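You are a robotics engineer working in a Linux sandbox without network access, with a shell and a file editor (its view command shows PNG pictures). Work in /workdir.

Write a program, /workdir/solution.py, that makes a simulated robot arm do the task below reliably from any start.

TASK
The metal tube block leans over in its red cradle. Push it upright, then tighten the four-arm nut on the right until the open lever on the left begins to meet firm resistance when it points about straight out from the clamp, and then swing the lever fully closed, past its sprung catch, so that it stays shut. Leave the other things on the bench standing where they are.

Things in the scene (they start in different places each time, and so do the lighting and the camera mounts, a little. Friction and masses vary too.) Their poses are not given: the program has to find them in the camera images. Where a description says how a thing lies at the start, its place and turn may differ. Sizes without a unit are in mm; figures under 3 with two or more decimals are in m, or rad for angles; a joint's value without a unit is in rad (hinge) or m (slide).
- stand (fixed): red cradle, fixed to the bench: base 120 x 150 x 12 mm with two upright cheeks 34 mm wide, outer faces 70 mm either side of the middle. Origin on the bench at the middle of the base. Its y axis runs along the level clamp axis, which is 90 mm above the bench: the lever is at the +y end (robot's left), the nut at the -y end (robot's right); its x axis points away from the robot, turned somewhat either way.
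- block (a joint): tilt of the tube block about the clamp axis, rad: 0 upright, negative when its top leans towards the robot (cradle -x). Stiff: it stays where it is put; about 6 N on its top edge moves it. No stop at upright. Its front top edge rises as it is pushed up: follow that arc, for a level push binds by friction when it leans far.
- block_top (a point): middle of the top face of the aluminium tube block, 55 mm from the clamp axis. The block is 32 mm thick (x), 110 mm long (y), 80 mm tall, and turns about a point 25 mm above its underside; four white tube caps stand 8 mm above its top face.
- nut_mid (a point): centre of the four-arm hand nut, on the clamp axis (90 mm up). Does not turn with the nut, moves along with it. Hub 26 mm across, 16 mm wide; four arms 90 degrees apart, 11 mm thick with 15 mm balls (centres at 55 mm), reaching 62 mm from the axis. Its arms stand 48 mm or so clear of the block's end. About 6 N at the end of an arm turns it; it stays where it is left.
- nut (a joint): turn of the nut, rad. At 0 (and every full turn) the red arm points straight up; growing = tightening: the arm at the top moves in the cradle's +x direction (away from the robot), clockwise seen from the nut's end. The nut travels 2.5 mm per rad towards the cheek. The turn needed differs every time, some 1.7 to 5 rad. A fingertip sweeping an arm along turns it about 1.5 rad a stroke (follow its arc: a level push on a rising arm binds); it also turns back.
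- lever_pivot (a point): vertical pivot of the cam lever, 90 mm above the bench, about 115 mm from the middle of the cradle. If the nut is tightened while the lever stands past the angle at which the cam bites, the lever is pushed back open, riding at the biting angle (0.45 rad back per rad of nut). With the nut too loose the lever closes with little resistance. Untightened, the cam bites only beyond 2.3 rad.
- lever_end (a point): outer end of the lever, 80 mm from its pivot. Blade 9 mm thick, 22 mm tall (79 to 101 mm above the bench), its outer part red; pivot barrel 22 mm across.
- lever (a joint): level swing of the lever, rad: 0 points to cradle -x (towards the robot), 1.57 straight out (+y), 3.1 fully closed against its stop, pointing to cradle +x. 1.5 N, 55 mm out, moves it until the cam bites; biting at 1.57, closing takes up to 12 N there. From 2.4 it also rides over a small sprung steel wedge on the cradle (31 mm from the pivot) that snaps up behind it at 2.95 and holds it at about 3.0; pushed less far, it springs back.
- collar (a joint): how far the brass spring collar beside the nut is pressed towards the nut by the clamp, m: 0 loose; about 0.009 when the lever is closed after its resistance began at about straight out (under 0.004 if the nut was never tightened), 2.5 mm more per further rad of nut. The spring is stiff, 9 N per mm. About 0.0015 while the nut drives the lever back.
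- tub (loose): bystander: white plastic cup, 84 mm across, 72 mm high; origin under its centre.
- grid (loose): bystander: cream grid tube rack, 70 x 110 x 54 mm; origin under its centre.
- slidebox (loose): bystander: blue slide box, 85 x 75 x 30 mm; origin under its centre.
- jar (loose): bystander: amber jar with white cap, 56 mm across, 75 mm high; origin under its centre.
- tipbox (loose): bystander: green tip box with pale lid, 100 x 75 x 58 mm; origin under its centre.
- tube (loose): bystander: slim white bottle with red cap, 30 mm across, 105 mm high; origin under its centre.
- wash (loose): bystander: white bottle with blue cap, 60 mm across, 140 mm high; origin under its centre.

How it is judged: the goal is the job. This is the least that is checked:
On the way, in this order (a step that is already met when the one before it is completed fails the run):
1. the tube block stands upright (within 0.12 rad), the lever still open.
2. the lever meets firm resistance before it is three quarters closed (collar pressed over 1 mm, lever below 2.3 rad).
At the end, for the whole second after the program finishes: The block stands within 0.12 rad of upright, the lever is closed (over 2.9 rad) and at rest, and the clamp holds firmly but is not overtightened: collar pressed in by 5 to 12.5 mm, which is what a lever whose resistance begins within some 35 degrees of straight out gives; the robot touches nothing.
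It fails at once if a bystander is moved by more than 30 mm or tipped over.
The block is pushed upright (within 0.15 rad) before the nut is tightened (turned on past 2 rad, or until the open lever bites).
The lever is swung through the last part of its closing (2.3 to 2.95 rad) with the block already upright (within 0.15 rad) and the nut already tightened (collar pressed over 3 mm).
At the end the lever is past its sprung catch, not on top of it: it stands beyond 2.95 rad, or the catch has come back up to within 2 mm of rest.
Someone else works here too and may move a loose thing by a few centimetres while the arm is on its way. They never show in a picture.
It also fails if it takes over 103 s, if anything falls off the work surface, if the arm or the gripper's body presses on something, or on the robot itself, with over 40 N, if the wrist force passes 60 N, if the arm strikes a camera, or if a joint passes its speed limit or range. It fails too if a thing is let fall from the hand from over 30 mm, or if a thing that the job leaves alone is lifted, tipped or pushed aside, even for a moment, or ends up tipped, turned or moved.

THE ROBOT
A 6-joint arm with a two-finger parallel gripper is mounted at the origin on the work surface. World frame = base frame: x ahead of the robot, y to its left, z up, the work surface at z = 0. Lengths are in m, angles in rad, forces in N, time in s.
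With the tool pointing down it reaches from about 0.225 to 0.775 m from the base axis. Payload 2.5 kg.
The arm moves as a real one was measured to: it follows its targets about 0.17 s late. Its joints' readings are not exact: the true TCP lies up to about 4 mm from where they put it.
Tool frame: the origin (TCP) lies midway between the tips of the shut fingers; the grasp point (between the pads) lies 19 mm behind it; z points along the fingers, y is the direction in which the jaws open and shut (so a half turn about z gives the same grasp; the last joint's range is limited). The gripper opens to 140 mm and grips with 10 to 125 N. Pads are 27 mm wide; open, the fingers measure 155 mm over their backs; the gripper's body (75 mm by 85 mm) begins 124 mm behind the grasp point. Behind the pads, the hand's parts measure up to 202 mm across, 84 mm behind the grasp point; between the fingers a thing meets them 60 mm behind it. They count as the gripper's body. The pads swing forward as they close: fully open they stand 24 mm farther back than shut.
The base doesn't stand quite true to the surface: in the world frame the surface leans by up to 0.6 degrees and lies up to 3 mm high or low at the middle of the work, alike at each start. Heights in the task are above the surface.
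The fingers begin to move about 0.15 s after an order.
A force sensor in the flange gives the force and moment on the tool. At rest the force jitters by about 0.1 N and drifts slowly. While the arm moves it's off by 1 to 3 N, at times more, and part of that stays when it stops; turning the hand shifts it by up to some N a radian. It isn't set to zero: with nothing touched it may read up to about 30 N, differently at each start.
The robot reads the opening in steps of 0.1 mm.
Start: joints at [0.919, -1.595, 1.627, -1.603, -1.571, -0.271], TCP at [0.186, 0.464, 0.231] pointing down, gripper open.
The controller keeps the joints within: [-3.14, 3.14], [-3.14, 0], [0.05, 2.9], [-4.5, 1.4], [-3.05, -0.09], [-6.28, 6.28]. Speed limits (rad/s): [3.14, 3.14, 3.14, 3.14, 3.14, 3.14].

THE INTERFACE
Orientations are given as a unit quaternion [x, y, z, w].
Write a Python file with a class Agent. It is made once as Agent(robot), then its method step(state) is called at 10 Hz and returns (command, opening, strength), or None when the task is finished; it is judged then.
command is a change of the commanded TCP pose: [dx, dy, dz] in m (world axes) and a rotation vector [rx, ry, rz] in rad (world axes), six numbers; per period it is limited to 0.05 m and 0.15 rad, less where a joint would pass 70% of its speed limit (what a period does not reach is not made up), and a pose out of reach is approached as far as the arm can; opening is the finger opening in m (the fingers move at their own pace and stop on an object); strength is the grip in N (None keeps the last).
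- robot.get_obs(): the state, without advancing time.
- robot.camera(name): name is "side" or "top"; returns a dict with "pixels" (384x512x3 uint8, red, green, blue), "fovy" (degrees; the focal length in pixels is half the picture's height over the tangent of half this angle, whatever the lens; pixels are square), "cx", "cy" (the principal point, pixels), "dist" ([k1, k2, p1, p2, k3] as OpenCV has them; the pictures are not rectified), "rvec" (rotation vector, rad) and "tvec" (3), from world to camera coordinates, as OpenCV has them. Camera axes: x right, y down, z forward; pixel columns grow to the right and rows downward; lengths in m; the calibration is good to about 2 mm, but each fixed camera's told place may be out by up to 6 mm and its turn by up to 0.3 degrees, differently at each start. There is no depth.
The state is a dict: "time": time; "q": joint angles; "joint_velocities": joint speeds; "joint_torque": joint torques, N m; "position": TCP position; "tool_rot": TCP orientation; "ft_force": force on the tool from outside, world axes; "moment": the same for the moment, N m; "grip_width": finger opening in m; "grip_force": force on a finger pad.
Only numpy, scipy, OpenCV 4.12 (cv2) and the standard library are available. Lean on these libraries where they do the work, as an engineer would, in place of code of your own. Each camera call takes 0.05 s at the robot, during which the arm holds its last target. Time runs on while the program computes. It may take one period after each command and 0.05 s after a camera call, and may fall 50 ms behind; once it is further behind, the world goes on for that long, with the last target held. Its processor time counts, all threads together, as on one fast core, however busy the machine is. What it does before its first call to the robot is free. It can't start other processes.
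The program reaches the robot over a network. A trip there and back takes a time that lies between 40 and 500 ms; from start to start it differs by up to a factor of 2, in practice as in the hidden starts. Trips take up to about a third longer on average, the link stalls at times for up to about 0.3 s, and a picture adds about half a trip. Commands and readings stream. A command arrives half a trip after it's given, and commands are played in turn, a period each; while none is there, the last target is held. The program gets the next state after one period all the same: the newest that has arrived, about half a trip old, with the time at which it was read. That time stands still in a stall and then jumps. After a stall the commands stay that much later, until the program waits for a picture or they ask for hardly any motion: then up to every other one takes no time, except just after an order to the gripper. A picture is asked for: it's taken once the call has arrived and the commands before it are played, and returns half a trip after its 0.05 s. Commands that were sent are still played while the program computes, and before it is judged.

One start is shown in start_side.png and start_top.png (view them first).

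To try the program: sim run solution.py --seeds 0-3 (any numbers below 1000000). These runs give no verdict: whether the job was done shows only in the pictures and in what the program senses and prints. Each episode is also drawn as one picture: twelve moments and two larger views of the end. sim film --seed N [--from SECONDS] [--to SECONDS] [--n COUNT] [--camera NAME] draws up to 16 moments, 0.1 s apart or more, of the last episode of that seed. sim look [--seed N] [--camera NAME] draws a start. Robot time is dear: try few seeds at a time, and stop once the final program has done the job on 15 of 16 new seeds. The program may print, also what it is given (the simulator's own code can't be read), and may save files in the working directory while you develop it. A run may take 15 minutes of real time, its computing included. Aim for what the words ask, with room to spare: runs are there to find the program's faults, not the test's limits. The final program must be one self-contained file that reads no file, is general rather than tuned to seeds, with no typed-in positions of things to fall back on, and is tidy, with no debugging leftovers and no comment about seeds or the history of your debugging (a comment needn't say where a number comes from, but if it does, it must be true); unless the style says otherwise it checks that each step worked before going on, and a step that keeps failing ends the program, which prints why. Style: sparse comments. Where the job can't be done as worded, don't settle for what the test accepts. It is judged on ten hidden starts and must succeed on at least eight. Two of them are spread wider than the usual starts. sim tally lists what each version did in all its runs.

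View /workdir/start_side.png

View /workdir/start_top.png

```bash
cd /workdir; ls -la; sim --help; nproc; python3 -c "import sys,numpy,scipy,cv2;print(sys.version,numpy.__version__,scipy.__version__,cv2.__version__)"; pip list 2>/dev/null
```

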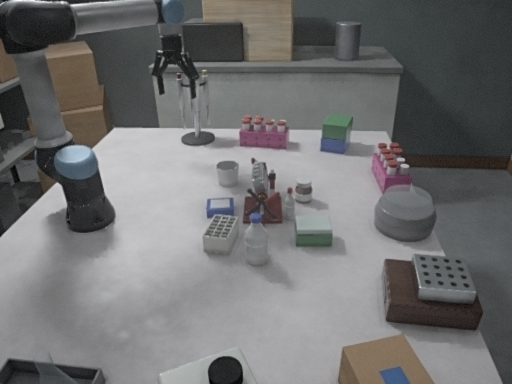

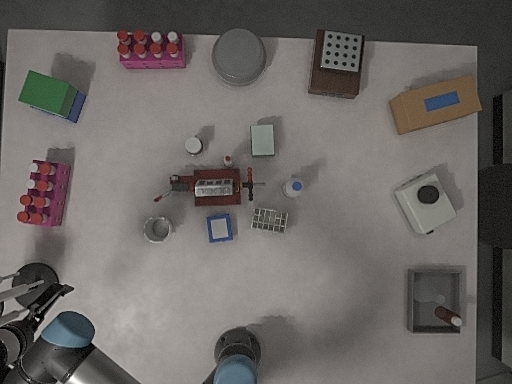

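```text
total 528
drwxr-xr-x  3 agent agent   4096 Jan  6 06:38 .
drwxr-xr-x 23 root  root    4096 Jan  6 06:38 ..
drwxr-xr-x  2 agent agent   4096 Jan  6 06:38 pics
-rw-r--r--  1 agent agent 245730 Jan  1  1970 start_side.png
-rw-r--r--  1 agent agent 281946 Jan  1  1970 start_top.png
usage: sim [-h] {run,look,film,tally} ...

positional arguments:
  {run,look,film,tally}

options:
  -h, --help            show this help message and exit
4
3.13.15 (main, Aug  5 2026, 12:25:43) [GCC 15.3.0] 2.3.5 1.16.1 4.12.0
```

```bash
cd /workdir; sim run --help; sim look --help; sim film --help; sim tally --help; ls pics; python3 -c "
import cv2
a=cv2.imread('start_side.png');b=cv2.imread('start_top.png')
print(a.shape)
cv2.imwrite('/tmp/a.png',cv2.resize(a[140:280,190:350],None,fx=7,fy=7,interpolation=cv2.INTER_CUBIC))
cv2.imwrite('/tmp/b.png',cv2.resize(b[115:255,135:315],None,fx=7,fy=7,interpolation=cv2.INTER_CUBIC))
"; python3 -c "import matplotlib" ; python3 -c "import mujoco"
```

View /tmp/a.png

View /tmp/b.png

```text
usage: sim run [-h] [--seeds SEEDS] [--film] program

positional arguments:
  program

options:
  -h, --help     show this help message and exit
  --seeds SEEDS
  --film
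usage: sim look [-h] [--seed SEED] [--camera CAMERA]

options:
  -h, --help       show this help message and exit
  --seed SEED
  --camera CAMERA
usage: sim film [-h] [--seed SEED] [--from START] [--to STOP] [--n N]
                [--camera CAMERA]

options:
  -h, --help       show this help message and exit
  --seed SEED
  --from START
  --to STOP
  --n N
  --camera CAMERA
usage: sim tally [-h] [program]

positional arguments:
  program

options:
  -h, --help  show this help message and exit
(384, 512, 3)
Traceback (most recent call last):
  File "<string>", line 1, in <module>
    import matplotlib
ModuleNotFoundError: No module named 'matplotlib'
```

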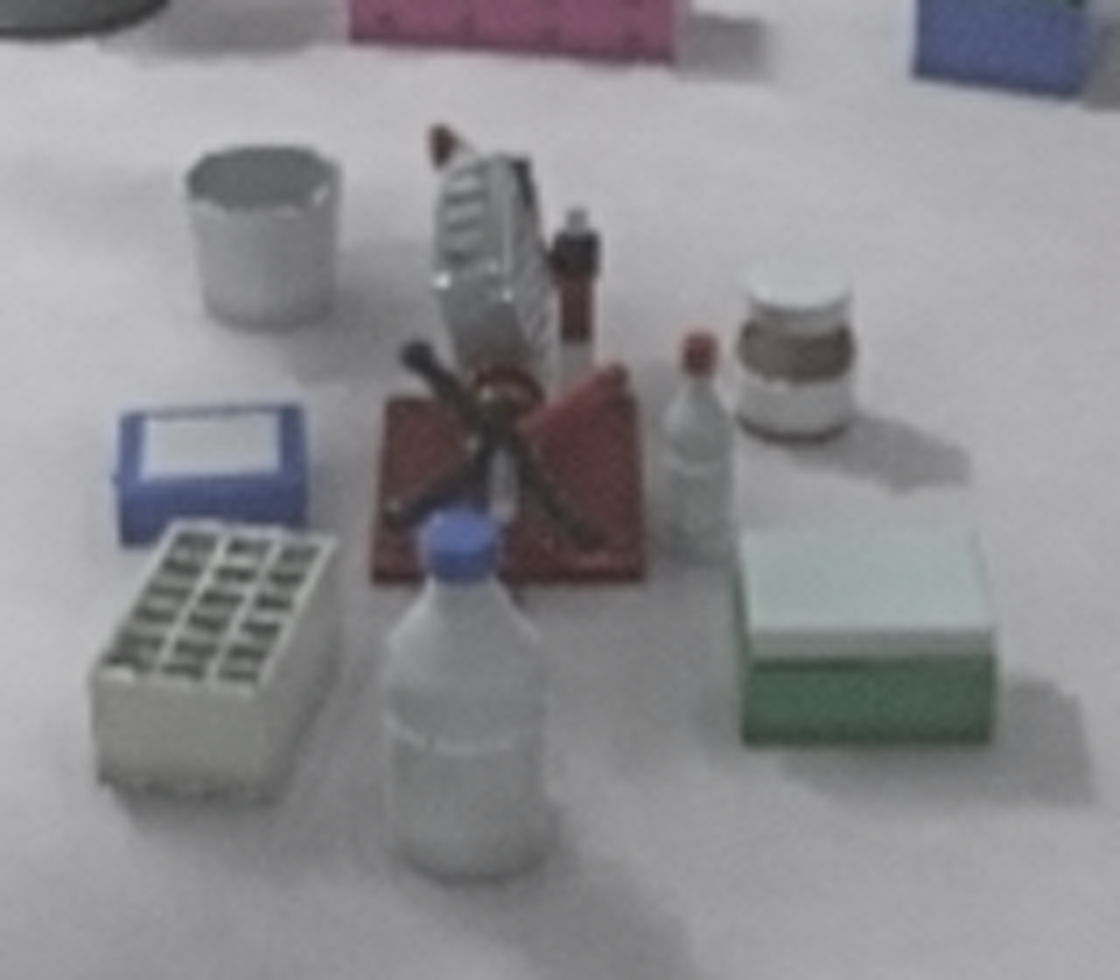

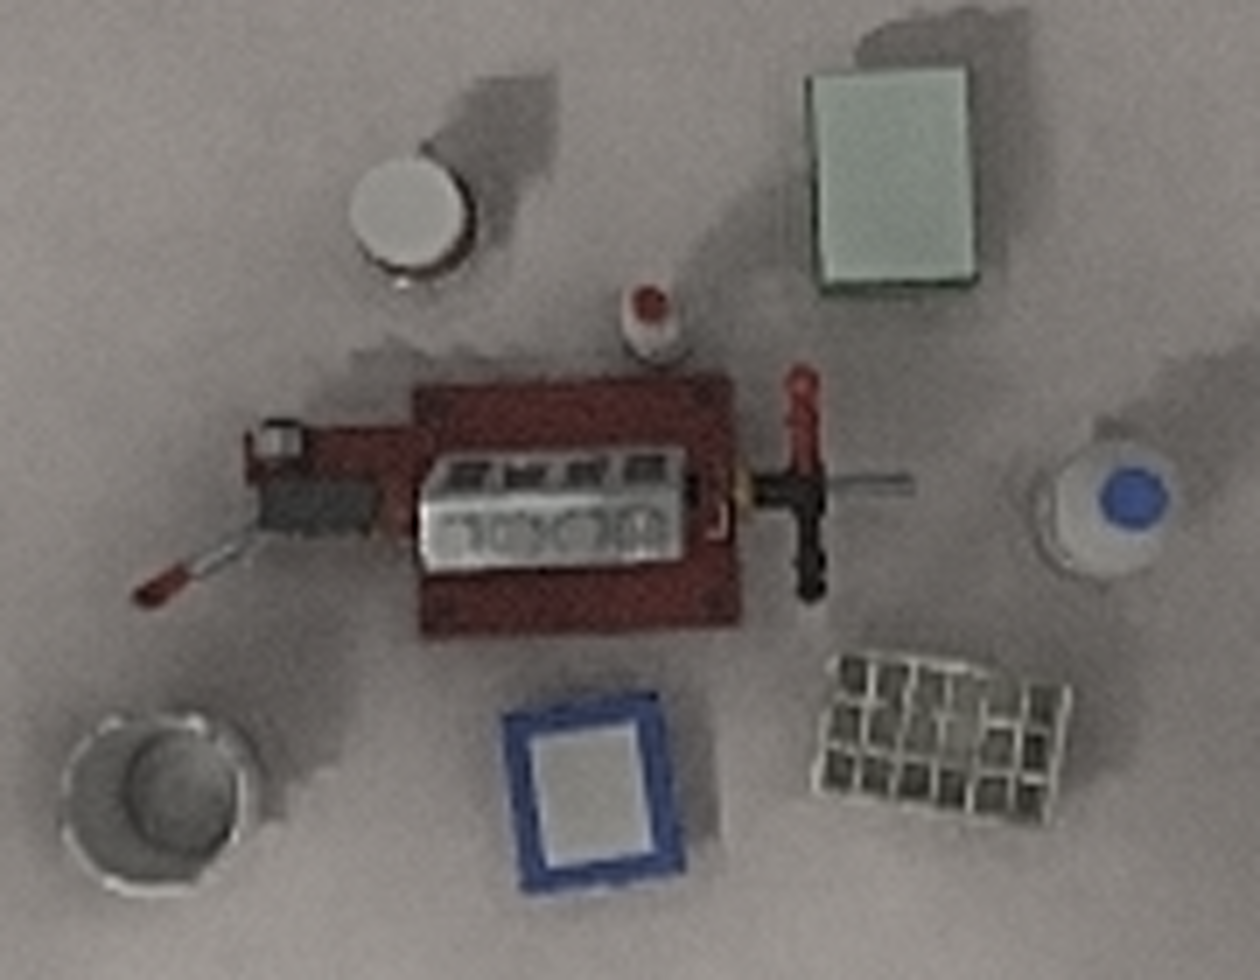

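```bash
cd /workdir; mkdir -p dev data; cat > dev/cap.py <<'E'
import numpy as np, pickle, time, os
class Agent:
    def __init__(s, robot):
        s.r=robot
    def step(s, st):
        d={'state':st}
        for n in ('top','side'):
            d[n]=[s.r.camera(n) for _ in range(3)]
        print(st, s.r.get_obs()['time'])
        for n in ('top','side'):
            print({k:v for k,v in d[n][0].items() if k!='pixels'})
        pickle.dump(d,open('/workdir/data/cap_%d.pkl'%time.time_ns(),'wb'))
        return None
E
time sim run dev/cap.py --seeds 0-1; ls data pics; sim look --seed 3; sim tally
```

```text
seed 0: ran (2.34 s)
  peaks (forces smoothed over 0.04 s; joint_speed as a share of its limit): {'wrist_N': 0.03, 'joint_speed': 0.0}
  printed:
    {'time': 0.0, 'q': array([ 0.918696, -1.5945  ,  1.6272  , -1.6035  , -1.5708  , -0.271308]), 'joint_velocities': array([ 0.00032174, -0.00056158, -0.00137576,  0.00039377, -0.00088358,
            0.0003311 ]), 'joint_torque': array([-1.22732566e-01, -2.28170366e+01, -2.36901384e+01, -2.67353475e+00,
           -3.45698278e-02,  1.60856743e-02]), 'position': array([0.18583068, 0.46419329, 0.23119886]), 'tool_rot': array([8.28147378e-01, 5.60510411e-01, 2.32539195e-06, 1.15705236e-06]), 'ft_force': array([ 3.23529288,  5.62669748, -9.38698347]), 'moment': array([ 0.13757977, -0.1821063 , -0.06044786]), 'grip_force': 0.0, 'grip_width': 0.14003000000000002} 1.0083
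    {'fovy': 53.96163400528289, 'cx': 258.5373005652113, 'cy': 189.19728701557403, 'dist': array([-0.02001413,  0.        ,  0.        ,  0.        ,  0.        ]), 'rvec': array([ 2.18056368, -2.19709629,  0.05704887]), 'tvec': array([-0.04536017,  0.54964619,  1.21883851])}
    {'fovy': 49.70641205581722, 'cx': 260.3197230875275, 'cy': 195.11125114438863, 'dist': array([-0.09394988,  0.        ,  0.        ,  0.        ,  0.        ]), 'rvec': array([ 2.10109938,  0.12298729, -0.06421786]), 'tvec': array([-0.53663365,  0.0370905 ,  1.28810443])}
seed 1: ran (2.59 s)
  peaks (forces smoothed over 0.04 s; joint_speed as a share of its limit): {'wrist_N': 0.03, 'joint_speed': 0.0}
  printed:
    {'time': 0.0, 'q': array([ 0.918696, -1.5945  ,  1.6272  , -1.6035  , -1.5708  , -0.271296]), 'joint_velocities': array([-0.00021858, -0.00018069, -0.00126052,  0.00068644,  0.00061996,
            0.00101286]), 'joint_torque': array([-1.14052034e-01, -2.28695277e+01, -2.36703264e+01, -2.66759007e+00,
            9.66423323e-03,  3.73506046e-02]), 'position': array([0.18583068, 0.46419329, 0.23119886]), 'tool_rot': array([8.28150741e-01, 5.60505442e-01, 2.32539889e-06, 1.15703841e-06]), 'ft_force': array([ 0.67448199, -5.78585158, -2.43194005]), 'moment': array([-0.04918209,  0.02992378, -0.06430073]), 'grip_force': 0.0, 'grip_width': 0.14003000000000002} 1.2333
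    {'fovy': 53.96163400528289, 'cx': 258.5373005652113, 'cy': 189.19728701557403, 'dist': array([-0.02001413,  0.        ,  0.        ,  0.        ,  0.        ]), 'rvec': array([ 2.1593571 , -2.20419627,  0.0635308 ]), 'tvec': array([-0.02361018,  0.54613237,  1.23572938])}
    {'fovy': 49.70641205581722, 'cx': 260.3197230875275, 'cy': 195.11125114438863, 'dist': array([-0.09394988,  0.        ,  0.        ,  0.        ,  0.        ]), 'rvec': array([ 2.11748106,  0.08508265, -0.087235  ]), 'tvec': array([-0.53432318,  0.05894557,  1.28473016])}
2 run
data:
cap_1799217547568574960.pkl
cap_1799217547926008025.pkl

pics:
picture: /workdir/pics/look_1.png
version 1, dev/cap.py: 2 runs, on seeds 0-1; peak wrist force 0 N, highest fall 0 mm, largest shift of a thing to be left alone 0 mm
The program as it stands hasn't run.

real	0m5.498s
user	0m0.028s
sys	0m0.008s
```

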